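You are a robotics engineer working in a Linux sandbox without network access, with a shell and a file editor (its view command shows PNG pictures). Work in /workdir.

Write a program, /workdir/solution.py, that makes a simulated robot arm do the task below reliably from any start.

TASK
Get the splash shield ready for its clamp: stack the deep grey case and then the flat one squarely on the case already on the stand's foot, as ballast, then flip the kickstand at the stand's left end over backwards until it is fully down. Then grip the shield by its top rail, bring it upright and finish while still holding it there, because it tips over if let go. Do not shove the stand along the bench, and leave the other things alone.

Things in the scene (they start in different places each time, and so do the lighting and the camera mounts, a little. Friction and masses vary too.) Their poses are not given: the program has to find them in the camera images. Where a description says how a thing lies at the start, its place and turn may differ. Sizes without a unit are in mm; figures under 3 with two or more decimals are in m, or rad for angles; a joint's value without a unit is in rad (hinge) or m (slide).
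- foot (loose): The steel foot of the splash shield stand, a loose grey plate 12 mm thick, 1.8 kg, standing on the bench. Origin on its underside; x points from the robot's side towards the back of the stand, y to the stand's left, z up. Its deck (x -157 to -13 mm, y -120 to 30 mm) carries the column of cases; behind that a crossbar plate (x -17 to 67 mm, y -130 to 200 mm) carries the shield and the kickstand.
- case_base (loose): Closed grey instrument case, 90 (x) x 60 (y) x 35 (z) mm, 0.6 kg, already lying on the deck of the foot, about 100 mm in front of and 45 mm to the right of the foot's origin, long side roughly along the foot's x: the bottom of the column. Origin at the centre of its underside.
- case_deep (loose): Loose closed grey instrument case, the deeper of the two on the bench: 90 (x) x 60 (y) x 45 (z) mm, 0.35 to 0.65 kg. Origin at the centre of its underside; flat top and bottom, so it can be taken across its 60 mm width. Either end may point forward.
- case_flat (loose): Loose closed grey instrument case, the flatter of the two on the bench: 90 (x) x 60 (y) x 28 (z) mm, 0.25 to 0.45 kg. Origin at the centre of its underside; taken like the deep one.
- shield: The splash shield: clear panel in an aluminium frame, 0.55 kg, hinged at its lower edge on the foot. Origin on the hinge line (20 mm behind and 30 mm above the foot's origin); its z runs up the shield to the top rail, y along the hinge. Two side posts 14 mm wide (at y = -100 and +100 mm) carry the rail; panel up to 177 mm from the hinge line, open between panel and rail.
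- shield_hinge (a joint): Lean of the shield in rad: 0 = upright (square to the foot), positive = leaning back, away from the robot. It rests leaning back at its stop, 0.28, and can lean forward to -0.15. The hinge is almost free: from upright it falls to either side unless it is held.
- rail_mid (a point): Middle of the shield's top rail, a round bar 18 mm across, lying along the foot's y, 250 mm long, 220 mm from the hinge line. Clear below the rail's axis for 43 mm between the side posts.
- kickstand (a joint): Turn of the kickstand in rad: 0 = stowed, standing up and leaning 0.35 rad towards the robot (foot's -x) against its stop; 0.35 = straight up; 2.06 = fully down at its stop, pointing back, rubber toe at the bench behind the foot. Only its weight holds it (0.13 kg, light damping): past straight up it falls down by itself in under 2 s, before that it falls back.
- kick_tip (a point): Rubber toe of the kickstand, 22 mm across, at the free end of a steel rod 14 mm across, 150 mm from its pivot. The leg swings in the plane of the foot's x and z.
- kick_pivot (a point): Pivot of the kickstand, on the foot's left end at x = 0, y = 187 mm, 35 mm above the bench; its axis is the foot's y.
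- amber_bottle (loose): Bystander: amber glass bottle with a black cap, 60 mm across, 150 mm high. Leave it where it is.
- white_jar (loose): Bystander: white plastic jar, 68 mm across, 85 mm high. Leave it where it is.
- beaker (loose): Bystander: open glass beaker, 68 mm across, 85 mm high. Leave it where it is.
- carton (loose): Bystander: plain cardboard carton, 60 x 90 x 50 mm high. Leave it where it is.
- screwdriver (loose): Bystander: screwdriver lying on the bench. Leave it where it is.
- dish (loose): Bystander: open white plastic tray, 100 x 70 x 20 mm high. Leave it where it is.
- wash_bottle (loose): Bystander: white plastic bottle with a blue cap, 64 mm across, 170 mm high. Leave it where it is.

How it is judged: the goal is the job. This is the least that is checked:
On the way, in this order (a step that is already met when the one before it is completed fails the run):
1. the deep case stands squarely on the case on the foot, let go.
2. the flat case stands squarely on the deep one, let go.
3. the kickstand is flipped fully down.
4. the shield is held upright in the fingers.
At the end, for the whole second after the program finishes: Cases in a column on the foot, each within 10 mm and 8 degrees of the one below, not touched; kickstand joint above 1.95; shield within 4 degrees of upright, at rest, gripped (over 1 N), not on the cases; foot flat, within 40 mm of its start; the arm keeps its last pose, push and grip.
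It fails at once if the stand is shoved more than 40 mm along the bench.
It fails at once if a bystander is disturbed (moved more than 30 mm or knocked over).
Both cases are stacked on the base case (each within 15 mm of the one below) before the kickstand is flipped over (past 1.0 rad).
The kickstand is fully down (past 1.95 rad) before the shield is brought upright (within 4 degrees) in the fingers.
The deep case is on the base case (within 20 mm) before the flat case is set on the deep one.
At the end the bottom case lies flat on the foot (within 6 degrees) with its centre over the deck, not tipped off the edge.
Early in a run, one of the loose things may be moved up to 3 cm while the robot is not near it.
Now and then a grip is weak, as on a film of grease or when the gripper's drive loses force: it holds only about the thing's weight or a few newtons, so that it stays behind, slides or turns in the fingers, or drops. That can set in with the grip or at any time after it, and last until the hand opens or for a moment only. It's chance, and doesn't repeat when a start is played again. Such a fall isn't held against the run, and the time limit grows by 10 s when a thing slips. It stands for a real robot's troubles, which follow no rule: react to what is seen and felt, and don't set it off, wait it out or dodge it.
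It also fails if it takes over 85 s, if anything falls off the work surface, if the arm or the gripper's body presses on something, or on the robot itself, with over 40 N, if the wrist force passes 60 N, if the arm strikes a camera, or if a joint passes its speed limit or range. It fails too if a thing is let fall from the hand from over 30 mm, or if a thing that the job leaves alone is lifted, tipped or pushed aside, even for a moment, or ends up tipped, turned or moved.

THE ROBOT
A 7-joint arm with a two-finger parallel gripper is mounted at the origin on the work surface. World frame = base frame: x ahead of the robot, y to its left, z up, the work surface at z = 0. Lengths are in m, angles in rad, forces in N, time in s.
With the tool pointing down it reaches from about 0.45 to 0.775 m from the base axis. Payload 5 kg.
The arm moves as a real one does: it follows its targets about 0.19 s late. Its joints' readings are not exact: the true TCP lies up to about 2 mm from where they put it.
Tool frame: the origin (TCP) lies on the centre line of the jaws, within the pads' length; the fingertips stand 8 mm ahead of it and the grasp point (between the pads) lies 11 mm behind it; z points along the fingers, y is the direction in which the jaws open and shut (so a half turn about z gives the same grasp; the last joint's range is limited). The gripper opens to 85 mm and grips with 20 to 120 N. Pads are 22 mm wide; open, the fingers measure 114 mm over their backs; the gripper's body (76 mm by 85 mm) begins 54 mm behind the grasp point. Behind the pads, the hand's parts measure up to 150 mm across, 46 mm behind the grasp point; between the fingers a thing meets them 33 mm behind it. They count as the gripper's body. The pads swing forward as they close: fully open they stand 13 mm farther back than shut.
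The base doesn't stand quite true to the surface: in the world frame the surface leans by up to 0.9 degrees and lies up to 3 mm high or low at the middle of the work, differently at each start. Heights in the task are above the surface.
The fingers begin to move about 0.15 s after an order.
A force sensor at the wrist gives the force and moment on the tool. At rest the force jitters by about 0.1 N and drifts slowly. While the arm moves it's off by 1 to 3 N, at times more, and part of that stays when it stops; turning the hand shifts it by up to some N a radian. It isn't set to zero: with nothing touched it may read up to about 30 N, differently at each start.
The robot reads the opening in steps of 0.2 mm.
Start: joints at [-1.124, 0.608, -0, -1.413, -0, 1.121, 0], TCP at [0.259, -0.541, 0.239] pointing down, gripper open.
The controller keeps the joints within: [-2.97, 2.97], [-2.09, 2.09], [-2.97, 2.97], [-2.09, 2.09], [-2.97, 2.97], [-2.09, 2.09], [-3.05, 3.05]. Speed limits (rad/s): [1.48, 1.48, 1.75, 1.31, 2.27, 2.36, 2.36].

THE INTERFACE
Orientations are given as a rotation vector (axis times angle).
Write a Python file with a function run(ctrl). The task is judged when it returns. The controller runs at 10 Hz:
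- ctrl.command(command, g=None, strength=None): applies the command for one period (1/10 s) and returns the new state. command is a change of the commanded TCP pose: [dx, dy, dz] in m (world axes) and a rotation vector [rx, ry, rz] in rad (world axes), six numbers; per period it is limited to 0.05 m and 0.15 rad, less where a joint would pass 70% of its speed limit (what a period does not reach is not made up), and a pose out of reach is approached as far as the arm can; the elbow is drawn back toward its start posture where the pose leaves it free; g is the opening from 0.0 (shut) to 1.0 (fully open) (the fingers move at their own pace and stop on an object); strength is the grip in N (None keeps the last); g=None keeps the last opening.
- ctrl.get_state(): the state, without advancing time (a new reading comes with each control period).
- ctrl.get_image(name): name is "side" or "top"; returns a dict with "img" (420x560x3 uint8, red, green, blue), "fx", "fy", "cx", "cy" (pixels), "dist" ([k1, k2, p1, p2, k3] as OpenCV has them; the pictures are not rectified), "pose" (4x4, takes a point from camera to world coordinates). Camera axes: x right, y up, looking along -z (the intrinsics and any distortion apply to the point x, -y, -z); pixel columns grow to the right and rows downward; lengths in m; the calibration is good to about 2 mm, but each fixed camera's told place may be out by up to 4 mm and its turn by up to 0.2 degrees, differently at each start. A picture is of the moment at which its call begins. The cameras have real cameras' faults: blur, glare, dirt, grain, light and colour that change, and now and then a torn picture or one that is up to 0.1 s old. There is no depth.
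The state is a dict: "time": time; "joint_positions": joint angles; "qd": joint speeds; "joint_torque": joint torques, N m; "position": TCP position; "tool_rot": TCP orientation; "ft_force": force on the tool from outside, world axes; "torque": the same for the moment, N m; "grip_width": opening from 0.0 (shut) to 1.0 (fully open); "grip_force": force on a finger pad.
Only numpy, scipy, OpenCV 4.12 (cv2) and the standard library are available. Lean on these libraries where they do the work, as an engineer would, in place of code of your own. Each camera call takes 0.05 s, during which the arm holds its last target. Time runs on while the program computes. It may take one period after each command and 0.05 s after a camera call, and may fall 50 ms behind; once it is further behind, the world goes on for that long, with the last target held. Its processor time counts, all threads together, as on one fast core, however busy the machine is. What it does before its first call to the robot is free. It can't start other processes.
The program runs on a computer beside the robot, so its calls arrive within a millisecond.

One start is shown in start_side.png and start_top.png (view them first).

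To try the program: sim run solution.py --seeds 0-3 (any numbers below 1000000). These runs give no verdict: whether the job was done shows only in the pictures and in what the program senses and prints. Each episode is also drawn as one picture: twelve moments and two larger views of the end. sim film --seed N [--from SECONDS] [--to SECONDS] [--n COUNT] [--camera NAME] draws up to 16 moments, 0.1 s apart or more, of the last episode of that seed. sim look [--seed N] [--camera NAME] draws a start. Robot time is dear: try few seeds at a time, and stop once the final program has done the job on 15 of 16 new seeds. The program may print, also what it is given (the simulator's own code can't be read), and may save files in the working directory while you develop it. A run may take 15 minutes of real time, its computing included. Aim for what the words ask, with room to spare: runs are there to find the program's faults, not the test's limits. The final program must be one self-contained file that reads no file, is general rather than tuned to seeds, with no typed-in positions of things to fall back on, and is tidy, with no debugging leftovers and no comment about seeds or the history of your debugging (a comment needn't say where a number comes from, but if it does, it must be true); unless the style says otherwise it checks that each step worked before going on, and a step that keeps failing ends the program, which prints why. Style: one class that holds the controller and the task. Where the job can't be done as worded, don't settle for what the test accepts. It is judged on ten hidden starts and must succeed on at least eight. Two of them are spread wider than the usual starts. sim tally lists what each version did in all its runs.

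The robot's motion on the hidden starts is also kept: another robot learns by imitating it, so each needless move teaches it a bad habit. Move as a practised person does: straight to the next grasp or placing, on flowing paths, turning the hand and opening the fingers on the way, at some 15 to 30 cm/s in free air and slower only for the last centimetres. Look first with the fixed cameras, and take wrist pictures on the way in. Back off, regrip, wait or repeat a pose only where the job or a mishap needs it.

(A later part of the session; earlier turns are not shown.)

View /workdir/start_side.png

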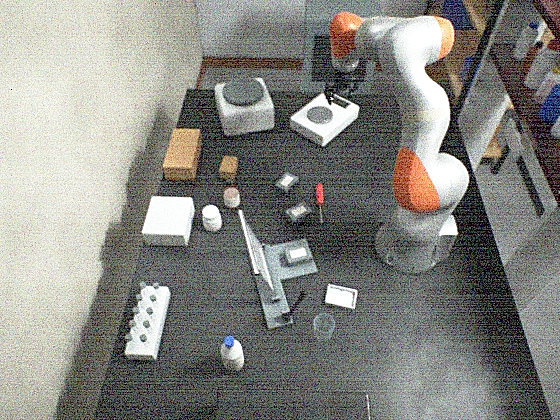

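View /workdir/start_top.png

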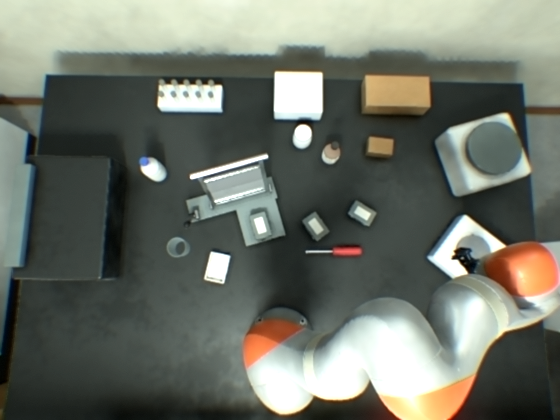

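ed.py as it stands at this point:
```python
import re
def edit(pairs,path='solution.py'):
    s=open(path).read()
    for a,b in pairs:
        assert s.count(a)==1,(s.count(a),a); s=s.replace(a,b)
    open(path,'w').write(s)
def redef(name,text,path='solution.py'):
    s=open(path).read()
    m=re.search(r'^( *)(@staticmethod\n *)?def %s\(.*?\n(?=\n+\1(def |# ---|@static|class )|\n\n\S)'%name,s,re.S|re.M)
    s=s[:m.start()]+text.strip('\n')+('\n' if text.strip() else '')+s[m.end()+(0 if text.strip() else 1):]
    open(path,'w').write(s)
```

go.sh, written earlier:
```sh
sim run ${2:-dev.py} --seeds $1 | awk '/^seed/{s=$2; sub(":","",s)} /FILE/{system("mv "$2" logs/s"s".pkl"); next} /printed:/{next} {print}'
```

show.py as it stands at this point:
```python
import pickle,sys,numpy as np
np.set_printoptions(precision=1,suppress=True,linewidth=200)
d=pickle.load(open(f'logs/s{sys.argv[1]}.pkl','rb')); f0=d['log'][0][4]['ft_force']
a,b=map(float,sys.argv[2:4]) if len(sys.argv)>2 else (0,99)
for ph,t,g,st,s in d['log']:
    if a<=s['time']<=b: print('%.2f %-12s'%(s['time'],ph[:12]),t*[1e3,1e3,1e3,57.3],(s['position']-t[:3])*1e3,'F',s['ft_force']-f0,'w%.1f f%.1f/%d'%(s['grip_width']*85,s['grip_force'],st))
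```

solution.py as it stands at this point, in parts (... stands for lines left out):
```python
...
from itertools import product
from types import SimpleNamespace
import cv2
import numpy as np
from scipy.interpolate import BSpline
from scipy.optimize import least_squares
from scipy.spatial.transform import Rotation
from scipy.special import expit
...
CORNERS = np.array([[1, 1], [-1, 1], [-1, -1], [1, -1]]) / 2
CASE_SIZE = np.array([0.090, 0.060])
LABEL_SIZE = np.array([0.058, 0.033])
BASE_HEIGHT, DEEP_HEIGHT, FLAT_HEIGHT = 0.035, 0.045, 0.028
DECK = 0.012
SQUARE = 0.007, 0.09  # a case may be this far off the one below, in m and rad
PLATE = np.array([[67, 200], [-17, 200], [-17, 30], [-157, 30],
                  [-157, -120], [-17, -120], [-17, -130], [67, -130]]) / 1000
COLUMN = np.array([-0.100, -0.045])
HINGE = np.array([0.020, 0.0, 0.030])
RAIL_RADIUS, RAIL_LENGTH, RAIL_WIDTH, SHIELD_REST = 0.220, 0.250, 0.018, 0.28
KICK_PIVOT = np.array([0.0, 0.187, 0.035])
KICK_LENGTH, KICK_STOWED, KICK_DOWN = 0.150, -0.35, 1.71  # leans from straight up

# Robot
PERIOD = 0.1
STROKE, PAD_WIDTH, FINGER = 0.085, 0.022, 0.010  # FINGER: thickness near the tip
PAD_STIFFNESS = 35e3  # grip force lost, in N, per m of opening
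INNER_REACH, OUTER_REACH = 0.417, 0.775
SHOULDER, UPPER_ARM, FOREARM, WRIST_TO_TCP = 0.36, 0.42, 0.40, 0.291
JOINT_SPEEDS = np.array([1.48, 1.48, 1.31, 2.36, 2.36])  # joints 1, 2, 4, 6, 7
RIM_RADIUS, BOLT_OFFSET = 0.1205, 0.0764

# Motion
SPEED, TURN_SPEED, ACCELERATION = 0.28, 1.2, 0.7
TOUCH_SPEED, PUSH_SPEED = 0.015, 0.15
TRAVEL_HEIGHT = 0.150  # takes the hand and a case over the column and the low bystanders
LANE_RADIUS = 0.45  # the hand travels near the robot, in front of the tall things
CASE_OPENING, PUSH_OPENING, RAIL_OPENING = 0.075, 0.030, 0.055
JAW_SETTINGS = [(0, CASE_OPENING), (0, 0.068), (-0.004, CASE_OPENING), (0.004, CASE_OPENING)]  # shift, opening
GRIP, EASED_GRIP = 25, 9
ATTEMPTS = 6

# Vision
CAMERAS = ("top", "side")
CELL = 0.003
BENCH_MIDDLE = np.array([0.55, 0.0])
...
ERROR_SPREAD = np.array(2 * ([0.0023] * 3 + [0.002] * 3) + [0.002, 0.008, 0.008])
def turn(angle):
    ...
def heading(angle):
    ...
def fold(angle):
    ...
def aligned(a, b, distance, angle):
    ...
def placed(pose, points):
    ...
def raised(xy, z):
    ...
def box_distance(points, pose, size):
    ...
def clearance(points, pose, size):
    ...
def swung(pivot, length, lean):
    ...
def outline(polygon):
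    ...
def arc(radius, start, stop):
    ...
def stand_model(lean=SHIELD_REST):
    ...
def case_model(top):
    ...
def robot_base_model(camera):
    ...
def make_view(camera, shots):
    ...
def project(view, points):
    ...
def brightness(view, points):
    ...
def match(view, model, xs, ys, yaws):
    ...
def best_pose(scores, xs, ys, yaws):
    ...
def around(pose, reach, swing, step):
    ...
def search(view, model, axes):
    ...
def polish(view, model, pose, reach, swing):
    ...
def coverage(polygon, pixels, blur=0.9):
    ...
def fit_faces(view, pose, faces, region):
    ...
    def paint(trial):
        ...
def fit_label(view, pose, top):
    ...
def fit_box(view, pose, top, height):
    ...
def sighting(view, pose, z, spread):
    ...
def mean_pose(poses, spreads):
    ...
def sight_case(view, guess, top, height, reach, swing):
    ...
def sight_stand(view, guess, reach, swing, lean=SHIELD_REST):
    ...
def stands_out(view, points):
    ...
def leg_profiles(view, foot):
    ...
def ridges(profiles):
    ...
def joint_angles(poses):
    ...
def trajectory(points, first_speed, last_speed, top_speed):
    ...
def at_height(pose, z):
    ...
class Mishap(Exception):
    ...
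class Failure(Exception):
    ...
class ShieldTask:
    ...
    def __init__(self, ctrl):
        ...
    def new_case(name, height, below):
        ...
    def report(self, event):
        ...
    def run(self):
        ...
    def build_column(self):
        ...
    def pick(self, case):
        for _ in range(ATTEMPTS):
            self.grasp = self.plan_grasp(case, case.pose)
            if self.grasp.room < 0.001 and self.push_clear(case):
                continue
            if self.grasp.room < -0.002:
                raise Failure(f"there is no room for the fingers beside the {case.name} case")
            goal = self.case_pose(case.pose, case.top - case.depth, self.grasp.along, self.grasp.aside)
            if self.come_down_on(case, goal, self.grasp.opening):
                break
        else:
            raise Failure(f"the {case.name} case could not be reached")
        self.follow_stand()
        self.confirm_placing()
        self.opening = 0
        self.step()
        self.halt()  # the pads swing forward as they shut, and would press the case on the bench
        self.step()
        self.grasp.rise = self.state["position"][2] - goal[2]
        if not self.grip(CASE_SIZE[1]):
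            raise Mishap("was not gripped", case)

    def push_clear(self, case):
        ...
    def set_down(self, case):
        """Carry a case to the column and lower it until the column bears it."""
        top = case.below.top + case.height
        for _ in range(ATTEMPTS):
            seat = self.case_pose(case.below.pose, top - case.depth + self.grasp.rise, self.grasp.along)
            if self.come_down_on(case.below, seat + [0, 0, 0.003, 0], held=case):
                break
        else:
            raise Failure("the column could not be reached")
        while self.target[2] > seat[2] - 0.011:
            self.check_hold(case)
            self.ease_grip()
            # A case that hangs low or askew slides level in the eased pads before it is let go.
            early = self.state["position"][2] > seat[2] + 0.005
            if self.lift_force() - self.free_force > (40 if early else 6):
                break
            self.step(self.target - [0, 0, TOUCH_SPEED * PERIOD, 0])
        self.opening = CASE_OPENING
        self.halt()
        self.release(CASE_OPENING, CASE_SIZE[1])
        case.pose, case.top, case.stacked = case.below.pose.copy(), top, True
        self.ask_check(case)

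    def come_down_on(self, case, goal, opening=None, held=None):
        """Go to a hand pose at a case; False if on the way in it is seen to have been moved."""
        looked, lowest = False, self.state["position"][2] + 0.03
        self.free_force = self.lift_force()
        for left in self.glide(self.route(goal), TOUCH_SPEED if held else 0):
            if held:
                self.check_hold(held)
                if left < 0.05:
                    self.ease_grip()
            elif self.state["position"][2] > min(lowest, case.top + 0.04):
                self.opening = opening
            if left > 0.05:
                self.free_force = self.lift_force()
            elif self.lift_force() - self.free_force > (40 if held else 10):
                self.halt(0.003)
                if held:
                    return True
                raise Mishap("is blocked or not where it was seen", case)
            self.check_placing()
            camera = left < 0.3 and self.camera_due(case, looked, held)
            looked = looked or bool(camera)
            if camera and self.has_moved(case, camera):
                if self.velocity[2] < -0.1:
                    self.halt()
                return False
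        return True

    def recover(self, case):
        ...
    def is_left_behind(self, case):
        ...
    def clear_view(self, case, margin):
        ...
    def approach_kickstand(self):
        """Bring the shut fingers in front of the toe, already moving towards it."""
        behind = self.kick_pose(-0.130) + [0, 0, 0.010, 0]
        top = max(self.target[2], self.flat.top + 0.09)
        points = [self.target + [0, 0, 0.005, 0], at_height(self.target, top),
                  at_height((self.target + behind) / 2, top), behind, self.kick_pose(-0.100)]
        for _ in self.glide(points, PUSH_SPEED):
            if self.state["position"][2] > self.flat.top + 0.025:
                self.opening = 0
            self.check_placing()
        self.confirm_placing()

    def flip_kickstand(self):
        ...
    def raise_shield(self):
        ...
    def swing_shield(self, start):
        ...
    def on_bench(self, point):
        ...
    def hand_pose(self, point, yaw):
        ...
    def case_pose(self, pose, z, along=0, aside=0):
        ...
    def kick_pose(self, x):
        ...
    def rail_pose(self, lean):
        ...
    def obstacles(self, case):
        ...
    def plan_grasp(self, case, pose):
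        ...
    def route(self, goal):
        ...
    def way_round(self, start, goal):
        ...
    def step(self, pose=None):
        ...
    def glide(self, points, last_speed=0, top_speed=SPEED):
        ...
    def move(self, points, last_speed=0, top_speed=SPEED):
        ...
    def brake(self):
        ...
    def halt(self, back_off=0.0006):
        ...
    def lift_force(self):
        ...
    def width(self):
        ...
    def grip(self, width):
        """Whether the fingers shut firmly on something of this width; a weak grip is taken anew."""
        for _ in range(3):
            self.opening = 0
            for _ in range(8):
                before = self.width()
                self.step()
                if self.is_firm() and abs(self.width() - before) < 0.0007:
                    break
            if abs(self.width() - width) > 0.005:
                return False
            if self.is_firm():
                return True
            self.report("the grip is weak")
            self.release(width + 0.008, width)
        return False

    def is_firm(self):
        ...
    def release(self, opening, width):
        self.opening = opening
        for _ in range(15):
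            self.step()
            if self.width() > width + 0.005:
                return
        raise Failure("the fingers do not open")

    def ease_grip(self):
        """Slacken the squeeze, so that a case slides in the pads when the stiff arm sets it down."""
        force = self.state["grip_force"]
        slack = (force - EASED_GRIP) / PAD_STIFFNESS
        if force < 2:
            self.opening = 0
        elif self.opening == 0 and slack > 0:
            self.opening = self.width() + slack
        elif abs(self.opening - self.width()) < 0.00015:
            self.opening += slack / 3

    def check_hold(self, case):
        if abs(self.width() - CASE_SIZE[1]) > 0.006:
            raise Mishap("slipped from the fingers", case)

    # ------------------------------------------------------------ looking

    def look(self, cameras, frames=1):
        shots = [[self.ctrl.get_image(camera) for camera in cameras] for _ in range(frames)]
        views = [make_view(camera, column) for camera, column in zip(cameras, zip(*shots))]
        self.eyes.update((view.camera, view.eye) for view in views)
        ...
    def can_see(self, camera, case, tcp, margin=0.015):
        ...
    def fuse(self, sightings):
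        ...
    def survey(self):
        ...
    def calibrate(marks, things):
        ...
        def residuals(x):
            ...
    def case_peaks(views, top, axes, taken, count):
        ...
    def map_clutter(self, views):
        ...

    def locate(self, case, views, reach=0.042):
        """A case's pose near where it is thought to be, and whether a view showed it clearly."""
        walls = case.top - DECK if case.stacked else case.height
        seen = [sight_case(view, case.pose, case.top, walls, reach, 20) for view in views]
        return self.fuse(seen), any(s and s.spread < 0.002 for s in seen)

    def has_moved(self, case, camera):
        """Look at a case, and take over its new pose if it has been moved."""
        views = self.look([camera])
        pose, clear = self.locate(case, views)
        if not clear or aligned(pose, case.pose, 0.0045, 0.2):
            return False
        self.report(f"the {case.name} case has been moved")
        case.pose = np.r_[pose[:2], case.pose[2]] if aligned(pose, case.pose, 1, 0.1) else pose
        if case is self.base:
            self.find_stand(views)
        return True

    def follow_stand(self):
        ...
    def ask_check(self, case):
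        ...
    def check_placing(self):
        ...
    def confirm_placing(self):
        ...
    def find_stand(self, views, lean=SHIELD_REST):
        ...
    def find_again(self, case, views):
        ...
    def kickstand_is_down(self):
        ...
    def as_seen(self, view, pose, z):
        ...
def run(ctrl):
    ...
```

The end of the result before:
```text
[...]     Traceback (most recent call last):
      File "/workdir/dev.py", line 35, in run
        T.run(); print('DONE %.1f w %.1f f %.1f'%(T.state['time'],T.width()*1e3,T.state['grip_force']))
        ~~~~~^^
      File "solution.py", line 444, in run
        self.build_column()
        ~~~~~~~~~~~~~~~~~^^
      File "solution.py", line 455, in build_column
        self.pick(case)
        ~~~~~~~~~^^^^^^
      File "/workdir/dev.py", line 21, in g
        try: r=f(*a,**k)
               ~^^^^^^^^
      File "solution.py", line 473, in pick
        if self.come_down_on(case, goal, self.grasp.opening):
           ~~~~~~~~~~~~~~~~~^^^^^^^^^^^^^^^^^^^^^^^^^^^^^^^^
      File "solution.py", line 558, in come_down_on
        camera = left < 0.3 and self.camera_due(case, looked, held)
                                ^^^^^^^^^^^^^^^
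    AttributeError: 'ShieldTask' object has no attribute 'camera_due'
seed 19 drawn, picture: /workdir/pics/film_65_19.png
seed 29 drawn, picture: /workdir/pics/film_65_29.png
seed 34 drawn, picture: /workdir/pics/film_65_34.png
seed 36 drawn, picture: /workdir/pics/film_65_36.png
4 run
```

```bash
cd /workdir; python3 - <<'E'
from ed import *
edit([("    def has_moved(",'''    def camera_due(self, case, looked, held):
        """One early look is taken, and then the last ones that the approaching arm allows."""
        tcp = self.state["position"]
        if not held and np.linalg.norm(tcp[:2] - case.pose[:2]) < 0.045:
            return "side" if 0.065 < tcp[2] - case.top < 0.10 else None
        for camera in CAMERAS:
            if self.can_see(camera, case, tcp) and not (
                    looked and self.can_see(camera, case, tcp + self.velocity[:3] * PERIOD)):
                return camera
        return None

    def has_moved(''')])
import re,solution
s=open('solution.py').read()
print({m for m in re.findall(r'self\.(\w+)\(',s) if not hasattr(solution.ShieldTask,m)})
E
sh go.sh 34,36,19,29
```

```text
set()
seed 34: stopped at 13.37 s: the force at the wrist passed 60 N (13.37 s, 0.71 s of it while the program computed)
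  peaks (forces smoothed over 0.04 s; joint_speed as a share of its limit): {'wrist_N': 71.11, 'joint_speed': 0.4}
    2.9 has_moved deep ['top'] [-12.3  13.2   0.3] True z125
    2.9 s: the deep case has been moved
    7.2 set deep Fmax 61.2 eased 0.7
    8.2 check_placing deep ['side'] [-7.2 -3.4 -0.8] True z53
    8.3 check_placing deep ['side'] [-7.4 -3.6  0.3] True z53
    8.1 s: the deep case does not stand squarely
    9.8 find_again True [466.4 136.4  19.8] 0.092 False
seed 36: stopped at 6.62 s: the force at the wrist passed 60 N (6.62 s, 0.55 s of it while the program computed)
  peaks (forces smoothed over 0.04 s; joint_speed as a share of its limit): {'wrist_N': 91.22, 'joint_speed': 0.6}
seed 19: stopped at 6.13 s: the force at the wrist passed 60 N (6.13 s, 0.65 s of it while the program computed)
  peaks (forces smoothed over 0.04 s; joint_speed as a share of its limit): {'wrist_N': 78.94, 'joint_speed': 0.38}
seed 29: ran (23.86 s, 1.06 s of it while the program computed)
  peaks (forces smoothed over 0.04 s; joint_speed as a share of its limit): {'wrist_N': 20.28, 'joint_speed': 0.6}
    3.2 has_moved deep ['top'] [28.2 -2.7  1.6] True z120
    3.1 s: the deep case has been moved
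    3.4 has_moved deep ['side'] [ 0.5 -2.2  2. ] True z114
    9.0 set deep Fmax 21.5 eased 8.7
    10.0 check_placing deep ['side'] [0.3 0.5 0.6] True z56
    11.2 has_moved flat ['side'] [-2.4  2.1 -5.3] True z75
    15.3 set flat Fmax 23.0 eased 7.9
    17.0 check_placing flat ['top'] [ 0.6 -0.3 -0.3] True z82
    22.5 s: the shield is held upright
    DONE 22.5 w 17.0 f 25.7
seed 19 drawn, picture: /workdir/pics/film_69_19.png
seed 29 drawn, picture: /workdir/pics/film_69_29.png
seed 34 drawn, picture: /workdir/pics/film_69_34.png
seed 36 drawn, picture: /workdir/pics/film_69_36.png
4 run
```

```bash
cd /workdir; sed -i "s/'w%.1f f%.1f\/%d'%(s\['grip_width'\]\*85,s\['grip_force'\],st)/'g%.2f w%.1f f%.1f'%(g*85,s['grip_width']*85,s['grip_force'])/" show.py; python3 show.py 34 6.0 7.3;echo; python3 show.py 34 12.5 14; echo; python3 show.py 36 5.8 7; echo; python3 show.py 19 5.3 7; echo; python3 show.py 29 7.6 9;echo; python3 show.py 29 14 15.3
```

```text
6.03 set_down     [477.4  66.5 150.   11.2] [ 10.4 -44.9  -0.5] F [ 0.4 -0.7 -3.8] g0.00 w59.2 f29.8
6.12 set_down     [475.6  94.  149.9  14.5] [  7.1 -48.   -0.1] F [ 0.1  0.8 -3.6] g0.00 w59.2 f29.8
6.22 set_down     [474.8 116.5 146.3  17.2] [  4.3 -44.5   3.3] F [-0.2  0.4 -2.6] g0.00 w59.2 f29.8
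6.33 set_down     [474.2 130.7 138.5  19. ] [  2.8 -34.6   9.2] F [-0.3  0.9 -2.6] g0.00 w59.2 f29.8
6.42 set_down     [474.  138.4 127.   19.9] [  1.7 -23.   15.7] F [ 0.   2.1 -3.5] g0.00 w59.2 f29.8
6.53 set_down     [473.9 140.3 110.4  20.1] [  1.  -12.   23.7] F [ 0.5  2.1 -2.9] g0.00 w59.2 f29.8
6.62 set_down     [473.9 140.3  91.8  20.1] [ 0.6 -4.8 29.7] F [ 0.3  1.6 -2.6] g59.83 w59.2 f29.8
6.72 set_down     [473.9 140.3  79.8  20.1] [ 0.4 -1.8 26. ] F [0.1 0.8 0.1] g59.83 w59.8 f0.0
6.83 set_down     [473.9 140.3  74.8  20.1] [ 0.2 -0.6 16.9] F [-0.  -0.3 -0.6] g0.00 w59.8 f0.7
6.92 set_down     [473.9 140.3  73.3  20.1] [ 0.5 -0.2  9.4] F [-3.2 -3.4 48.4] g0.00 w59.2 f24.5
7.03 set_down     [473.9 140.3  83.3  20.1] [ 1.1  0.1 -4.6] F [-1.6 -4.3 57.7] g75.00 w59.2 f29.7
7.12 release      [473.9 140.3  83.3  20.1] [ 0.3 -0.  -3.7] F [-0.   0.7 -0.6] g75.00 w65.0 f0.0
7.22 release      [473.9 140.3  83.3  20.1] [ 0.1 -0.  -1.6] F [0.3 0.9 0.3] g75.00 w75.0 f0.0

12.56 set_down     [467.6 137.1 148.6  19.9] [ -0.6  -0.5 -22.1] F [-0.1  0.6 -2.1] g0.00 w59.2 f29.8
12.66 set_down     [469.5 138.  150.   19.9] [ -2.   -1.1 -11.3] F [ 0.   0.4 -2.3] g0.00 w59.2 f29.8
12.76 set_down     [472.4 139.5 149.6  20.1] [-3.8 -2.  -4.3] F [-0.3  0.1 -2.3] g0.00 w59.2 f29.8
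12.86 set_down     [473.3 140.  143.4  20.1] [-2.8 -1.4  4.3] F [ 0.6  0.7 -2.3] g0.00 w59.2 f29.8
12.96 set_down     [473.8 140.2 130.2  20.1] [-1.7 -0.9 15.2] F [ 0.4  0.8 -2.2] g0.00 w59.2 f29.8
13.06 set_down     [473.9 140.3 110.2  20.1] [-0.7 -0.4 27. ] F [ 0.2  0.4 -1.2] g0.00 w59.2 f29.8
13.16 set_down     [473.9 140.3  91.6  20.1] [-0.1 -0.1 31.4] F [ 0.1  0.7 -2.5] g59.84 w59.2 f29.8
13.26 set_down     [473.9 140.3  79.8  20.1] [ 0.1  0.  26.5] F [ 0.5  0.4 -0.7] g59.84 w59.8 f0.0
13.36 set_down     [473.9 140.3  74.9  20.1] [ 0.1  0.  17. ] F [-15.5  -5.6  79.1] g0.00 w60.0 f45.9

5.80 set_down     [426.1 -64.9 148.9 -25.7] [ -1.3 -49.    0.9] F [ 0.6  0.5 -5.7] g0.00 w59.4 f29.4
5.95 set_down     [428.3 -38.  145.9 -19.7] [ -2.1 -40.3   3.1] F [-0.1 -0.7 -5.3] g0.00 w59.4 f29.4
6.05 set_down     [430.2 -14.3 140.1 -14.4] [ -2.6 -42.4   7.1] F [ 0.3 -0.2 -4.9] g0.00 w59.4 f29.4
6.15 set_down     [431.5   1.4 131.7 -10.9] [ -2.1 -35.4  11.6] F [ 1.5  0.8 -4.5] g0.00 w59.4 f29.4
6.25 set_down     [432.1   8.7 121.8  -9.3] [ -1.3 -23.4  15.2] F [ 1.2  1.8 -4.6] g0.00 w59.4 f29.4
6.35 set_down     [432.2   9.8 108.9  -9.1] [ -0.5 -11.4  19.7] F [ 0.8  2.  -4.2] g60.01 w59.4 f29.4
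6.45 set_down     [432.2   9.8  91.6  -9.1] [-0.  -4.6 26.1] F [-0.5  1.4 -1.2] g60.01 w60.0 f1.2
6.55 set_down     [432.2   9.8  79.8  -9.1] [ 0.3 -1.7 24.3] F [ 1.3  0.7 -0.4] g0.00 w60.0 f0.0

5.35 set_down     [432.8 -41.  149.7 -18.6] [ -6.4 -39.6   0.2] F [-0.5  0.  -3.3] g0.00 w59.2 f29.5
5.45 set_down     [438.3 -14.9 147.2 -18.6] [ -8.2 -44.4   2.5] F [-0.6 -0.2 -3.1] g0.00 w59.2 f29.5
5.55 set_down     [442.9   6.6 141.4 -18.6] [ -7.9 -42.2   6.8] F [-0.9  1.2 -3.6] g0.00 w59.2 f29.5
5.65 set_down     [445.7  20.1 132.8 -18.6] [ -6.  -33.   11.7] F [-0.4  1.4 -3. ] g0.00 w59.2 f29.5
5.75 set_down     [447.1  26.5 122.3 -18.6] [ -3.8 -21.2  16. ] F [ 0.4  1.5 -3.3] g0.00 w59.2 f29.5
5.85 set_down     [447.3  27.4 108.1 -18.6] [ -1.7 -10.2  21.4] F [-0.5  2.5 -2.1] g59.83 w59.2 f29.5
5.95 set_down     [447.3  27.4  91.  -18.6] [-0.5 -4.  26.8] F [-0.2  1.2 -2. ] g59.83 w59.8 f1.9
6.05 set_down     [447.3  27.4  79.8 -18.6] [ 0.  -1.5 23.9] F [-0.2  0.4 -0.4] g0.00 w59.8 f0.0

7.66 set_down     [449.   62.9 133.2  -0.4] [  6.3 -36.3  11.4] F [-1.5  1.1 -5.2] g0.00 w59.4 f29.0
7.76 set_down     [447.9  70.5 122.9  -0.6] [  4.2 -23.8  15.5] F [-1.5  1.2 -5.2] g0.00 w59.4 f29.0
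7.86 set_down     [447.7  71.8 109.4  -0.7] [  2.1 -11.6  20.5] F [-0.9  2.  -5.2] g60.00 w59.4 f29.0
7.96 set_down     [447.7  71.8  91.8  -0.7] [ 1.  -4.6 26.8] F [-1.1  1.  -5.1] g60.00 w59.4 f29.0
8.06 set_down     [447.7  71.8  79.9  -0.7] [ 0.5 -1.7 24.5] F [ 0.   1.3 -6.2] g60.00 w59.4 f29.0
8.16 set_down     [447.7  71.8  75.   -0.7] [ 0.1 -0.6 16.2] F [-0.3  0.  -6.8] g60.00 w59.4 f29.0
8.26 set_down     [447.7  71.8  73.5  -0.7] [-0.1 -0.2  8.4] F [-0.7  0.4 -7.4] g60.00 w59.4 f29.0
8.36 set_down     [447.7  71.8  72.   -0.7] [-0.1 -0.1  4.8] F [-0.7  0.4 -6.6] g60.00 w60.0 f9.0
8.46 set_down     [447.7  71.8  70.5  -0.7] [-0.2 -0.1  3.4] F [-0.5  0.2 -5.9] g60.00 w60.0 f8.7
8.56 set_down     [447.7  71.8  69.   -0.7] [-0.2 -0.   2.9] F [-0.7  0.4 -6. ] g59.99 w60.0 f8.7
8.66 set_down     [447.7  71.8  67.5  -0.7] [-0.2 -0.   2.7] F [-0.5  0.4 -6. ] g59.99 w60.0 f8.7
8.76 set_down     [447.7  71.8  66.   -0.7] [-0.1 -0.   2.8] F [-3.8 -0.7 16.3] g59.99 w60.0 f9.7
8.86 set_down     [447.7  71.8  69.4  -0.7] [ 0.2  0.  -1.7] F [-1.2 -0.1 11.8] g75.00 w60.0 f7.1
8.96 release      [447.7  71.8  69.4  -0.7] [ 0.   0.  -1.2] F [-0.7  0.3  0.1] g75.00 w65.7 f0.0

14.06 set_down     [448.8  65.8 141.8   0.6] [  5.5 -32.6   5.9] F [-0.5  2.3 -3.1] g59.64 w59.1 f29.5
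14.21 set_down     [448.1  71.8 135.8  -0. ] [  2.4 -15.    7.6] F [-0.7  0.9 -2.7] g59.64 w59.6 f7.1
14.31 set_down     [448.   72.3 127.   -0.1] [ 1.2 -7.  12.3] F [-0.5  1.5 -2.2] g59.62 w59.6 f7.1
14.41 set_down     [448.   72.3 116.1  -0.1] [ 0.5 -2.7 16.5] F [-0.7  1.1 -2.2] g59.60 w59.6 f7.1
14.51 set_down     [448.   72.3 111.5  -0.1] [ 0.2 -1.  12.6] F [-0.7  0.8 -3.7] g59.59 w59.6 f7.1
14.61 set_down     [448.   72.3 110.   -0.1] [ 0.  -0.3  7.2] F [-0.9  1.  -4.1] g59.55 w59.6 f7.1
14.71 set_down     [448.   72.3 108.5  -0.1] [-0.1 -0.1  4.4] F [-0.8  0.6 -2.9] g59.53 w59.6 f7.1
14.81 set_down     [448.   72.3 107.   -0.1] [-0.1 -0.1  3.3] F [-0.7  0.3 -2.6] g59.51 w59.6 f7.5
14.91 set_down     [448.   72.3 105.5  -0.1] [-0.1 -0.   2.9] F [-1.   0.4 -2.9] g59.50 w59.6 f7.9
15.01 set_down     [448.   72.3 104.   -0.1] [-0.  -0.   2.8] F [-1.   0.3 -2.6] g59.49 w59.6 f8.2
15.11 set_down     [448.   72.3 102.5  -0.1] [ 0.1 -0.   3. ] F [-3.2 -1.1 19.5] g59.48 w59.6 f10.4
15.21 set_down     [448.   72.3 106.1  -0.1] [ 0.3 -0.  -1.7] F [-2.4 -1.3 20.6] g75.00 w59.6 f11.3
```

```bash
cd /workdir; python3 - <<'E'
from ed import *
redef('ease_grip','''
    def ease_grip(self):
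        """Slacken the squeeze a little, so that a case slides in the pads when the stiff arm sets it down."""
        excess = max(self.state["grip_force"] - EASED_GRIP, 0)
        if excess:
            self.opening = max(self.opening, self.width() - 0.0002) + EASING * excess
''')
redef('check_hold','''
    def check_hold(self, case):
        if self.state["grip_force"] < 0.5 or abs(self.width() - CASE_SIZE[1]) > 0.005:
            raise Mishap("slipped from the fingers", case)
''')
edit([("PAD_STIFFNESS = 35e3  # grip force lost, in N, per m of opening\n",""),
("GRIP, EASED_GRIP = 25, 9","GRIP, EASED_GRIP = 20, 11\nEASING = 6e-6  # opening added in a period, in m per N above the eased grip\nSQUEEZE = 0.003  # the fingers are ordered this far past a thing's width"),
('''                if left < 0.05:
                    self.ease_grip()
''','''                if left < 0.3:
                    self.ease_grip()
'''),
('''        self.confirm_placing()
        self.opening = 0
''','''        self.confirm_placing()
        self.opening = CASE_SIZE[1] - SQUEEZE
'''),
('''            self.opening = 0
            for _ in range(8):''','''            self.opening = width - SQUEEZE
            for _ in range(8):'''),
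('''            if abs(self.width() - width) > 0.005:
                return False''','''            if abs(self.width() - width) > 0.005 or self.state["grip_force"] < 0.5:
                return False'''),
])
E
sh go.sh 36,19; python3 show.py 19 3 7.5
```

```text
seed 36: ran (26.7 s, 0.55 s of it while the program computed)
  peaks (forces smoothed over 0.04 s; joint_speed as a share of its limit): {'wrist_N': 17.3, 'joint_speed': 0.6}
    7.5 set deep Fmax 20.3 eased 11.0
    8.5 check_placing deep ['side'] [-0.9 -0.7 -0.3] True z55
    9.7 has_moved flat ['side'] [-16.   19.5   0.1] True z99
    9.6 s: the flat case has been moved
    9.8 s: the flat case is hemmed in
    13.0 has_moved flat ['side'] [-3.3 -2.   1. ] True z30
    14.2 has_moved flat ['side'] [-3.8 -2.3  3.2] True z85
    namespace(along=np.float64(0.02000000000000001), aside=0, opening=0.075, room=0.007, cost=np.float64(-0.020399999999999998), rise=np.float64(0.0026716001801437347))
    17.1 has_moved deep ['side'] [ 0.  -0.2 -5.9] True z55
    18.4 set flat Fmax 23.0 eased 11.0
    20.2 check_placing flat ['top'] [-1.4  0.1 -1. ] True z67
    25.3 s: the shield is held upright
    DONE 25.3 w 17.0 f 21.8
seed 19: stopped at 10.02 s: the force at the wrist passed 60 N (10.02 s, 0.78 s of it while the program computed)
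  peaks (forces smoothed over 0.04 s; joint_speed as a share of its limit): {'wrist_N': 71.68, 'joint_speed': 0.58}
    6.9 set deep Fmax 36.1 eased 11.0
    7.8 check_placing deep ['side'] [ 1.3 -0.4  2.5] False z50
    8.5 has_moved flat ['side'] None False z122
    9.4 has_moved flat ['side'] None False z93
    9.6 has_moved flat ['side'] None False z72
seed 19 drawn, picture: /workdir/pics/film_71_19.png
seed 36 drawn, picture: /workdir/pics/film_71_36.png
2 run
3.02 pick         [ 417.6 -342.4   23.6  -18.4] [ 0.1 -0.3 25.7] F [ 0.4  0.  -1.1] g75.00 w75.0 f0.0
3.12 pick         [ 417.6 -342.4   20.3  -18.4] [ 0.1 -0.1 14.7] F [-0.   0.4 -0.8] g75.00 w75.0 f0.0
3.27 pick         [ 417.6 -342.4   20.3  -18.4] [-0.   0.1  3.8] F [-0.   0.8 -0.9] g57.00 w75.0 f0.0
3.38 pick         [ 417.6 -342.4   24.7  -18.4] [-0.   0.1 -2.8] F [ 0.1  0.5 -0.9] g57.00 w69.2 f0.0
3.48 pick         [ 417.6 -342.4   24.7  -18.4] [ 0.  -0.  -1.8] F [-1.3  1.5 -4. ] g57.00 w59.2 f24.5
3.58 grip         [ 417.6 -342.4   24.7  -18.4] [-0.1  0.1 -0.9] F [ 0.1  0.7 -3.7] g57.00 w59.2 f24.5
3.67 set_down     [ 417.6 -342.4   28.   -18.4] [-0.1  0.1 -3.5] F [ 0.2  0.5 -3.9] g57.00 w59.2 f24.5
3.77 set_down     [ 417.6 -342.4   37.7  -18.4] [ -0.2   0.1 -11.2] F [-0.2  0.8 -4.8] g57.00 w59.2 f24.5
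3.88 set_down     [ 417.6 -342.4   53.9  -18.4] [ -0.2   0.1 -21.4] F [-0.   0.6 -5.7] g57.00 w59.2 f24.5
3.98 set_down     [ 417.6 -342.4   76.5  -18.4] [ -0.1   0.1 -32.6] F [-0.5  1.  -5.9] g57.00 w59.2 f24.5
4.08 set_down     [ 417.6 -341.8   98.4  -18.4] [  0.   -0.6 -37.2] F [-0.   0.  -5.2] g57.00 w59.2 f24.5
4.17 set_down     [ 417.5 -336.5  115.3  -18.4] [  0.4  -5.6 -34.2] F [-0.   0.5 -3.4] g57.00 w59.2 f24.5
4.28 set_down     [ 417.2 -325.4  128.9  -18.4] [  0.5 -13.8 -29.1] F [-0.4 -1.  -3.4] g57.00 w59.2 f24.5
4.38 set_down     [ 416.8 -307.2  139.7  -18.4] [  0.9 -24.6 -23.7] F [ 0.  -1.3 -3. ] g57.00 w59.2 f24.5
4.47 set_down     [ 416.1 -281.9  146.8  -18.4] [  1.3 -36.6 -17.6] F [ 0.1 -0.5 -3.1] g57.00 w59.2 f24.5
4.58 set_down     [ 415.4 -255.1  149.6  -18.4] [  1.8 -43.8 -10.6] F [-0.3 -0.5 -2.3] g57.00 w59.2 f24.5
4.67 set_down     [ 414.8 -228.2  150.   -18.4] [  2.1 -46.9  -4.8] F [-0.4 -0.1 -3.3] g57.00 w59.2 f24.5
4.78 set_down     [ 414.8 -201.3  150.   -18.5] [  1.6 -48.   -1.8] F [ 0.4  0.1 -4. ] g57.00 w59.2 f24.5
4.92 set_down     [ 415.5 -174.4  150.   -18.5] [  0.3 -39.8  -0.4] F [-0.6 -0.6 -3.6] g59.12 w59.2 f24.5
5.03 set_down     [ 417.1 -147.5  150.   -18.5] [ -1.  -45.1  -0.2] F [-0.2 -0.7 -4.7] g59.20 w59.2 f24.5
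5.12 set_down     [ 419.5 -120.7  150.   -18.5] [ -2.4 -47.3  -0.1] F [-0.4 -0.1 -3.6] g59.28 w59.2 f24.5
5.22 set_down     [422.9 -93.9 150.  -18.5] [ -3.9 -48.   -0.1] F [ 0.2  0.4 -3.8] g59.36 w59.4 f22.4
5.33 set_down     [427.4 -67.4 150.  -18.6] [ -5.6 -48.2  -0.1] F [-0.2 -0.1 -2.8] g59.43 w59.4 f18.5
5.47 set_down     [432.8 -41.  149.7 -18.6] [ -6.4 -39.6   0.2] F [-0.2 -0.1 -3.8] g59.48 w59.4 f15.3
5.58 set_down     [438.3 -14.9 147.2 -18.6] [ -8.2 -44.4   2.5] F [-0.6  0.2 -4. ] g59.50 w59.6 f13.4
5.67 set_down     [442.9   6.6 141.4 -18.6] [ -7.8 -42.2   6.8] F [-0.2  0.4 -3.2] g59.52 w59.6 f12.3
5.78 set_down     [445.7  20.1 132.8 -18.6] [ -6.  -33.   11.7] F [-0.3  1.2 -3.4] g59.53 w59.6 f11.7
5.88 set_down     [447.1  26.5 122.2 -18.6] [ -3.8 -21.2  16. ] F [-0.2  2.6 -3.1] g59.53 w59.6 f11.4
5.97 set_down     [447.3  27.4 108.1 -18.6] [ -1.7 -10.2  21.4] F [-0.1  2.3 -2.6] g59.53 w59.6 f11.2
6.08 set_down     [447.3  27.4  91.  -18.6] [-0.5 -4.  26.8] F [ 0.   1.3 -3.4] g59.53 w59.6 f11.1
6.17 set_down     [447.3  27.4  79.8 -18.6] [-0.  -1.5 23.8] F [ 0.2  1.1 -4.7] g59.53 w59.6 f11.1
6.28 set_down     [447.3  27.4  75.1 -18.6] [ 0.  -0.5 15.6] F [ 0.1  0.5 -5.4] g59.53 w59.6 f11.0
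6.38 set_down     [447.3  27.4  73.6 -18.6] [-0.1 -0.1  8.2] F [ 0.2  0.1 -4.6] g59.53 w59.6 f11.0
6.47 set_down     [447.3  27.4  72.1 -18.6] [-0.1 -0.   4.8] F [ 0.3  0.5 -4.3] g59.53 w59.6 f11.0
6.58 set_down     [447.3  27.4  70.6 -18.6] [-0.1 -0.   3.4] F [-0.2  0.5 -3.3] g59.53 w59.6 f11.0
6.67 set_down     [447.3  27.4  69.1 -18.6] [-0.1  0.   3. ] F [-6.1 -2.7 27.5] g59.53 w59.6 f15.3
6.78 set_down     [447.3  27.4  72.7 -18.6] [ 0.2 -0.1 -1.5] F [-6.5 -2.3 32.7] g75.00 w59.6 f15.8
6.88 release      [447.3  27.4  72.7 -18.6] [ 0.1 -0.  -1.2] F [-0.5  0.5 -0.4] g75.00 w65.4 f0.0
6.97 pick         [447.3  27.4  76.2 -18.6] [ 0.   0.  -3.8] F [ 0.2  0.2 -0.3] g75.00 w75.0 f0.0
7.08 pick         [447.3  27.4  86.5 -18.6] [ -0.1  -0.  -11.8] F [ 0.   0.1 -1.2] g75.00 w75.0 f0.0
7.17 pick         [447.3  27.4 103.1 -18.6] [ -0.1  -0.  -22.1] F [-0.3  0.5 -1.4] g75.00 w75.0 f0.0
7.28 pick         [447.2  27.2 116.8 -18.6] [  0.1   0.2 -24.4] F [ 0.3  0.3 -1.1] g75.00 w75.0 f0.0
7.38 pick         [446.2  22.  127.1 -19. ] [  1.3   5.  -21.6] F [0.3 1.2 0.6] g75.00 w75.0 f0.0
7.47 pick         [443.4   8.1 136.2 -19.9] [  3.5  15.9 -18.8] F [0.3 1.6 0.2] g75.00 w75.0 f0.0
```

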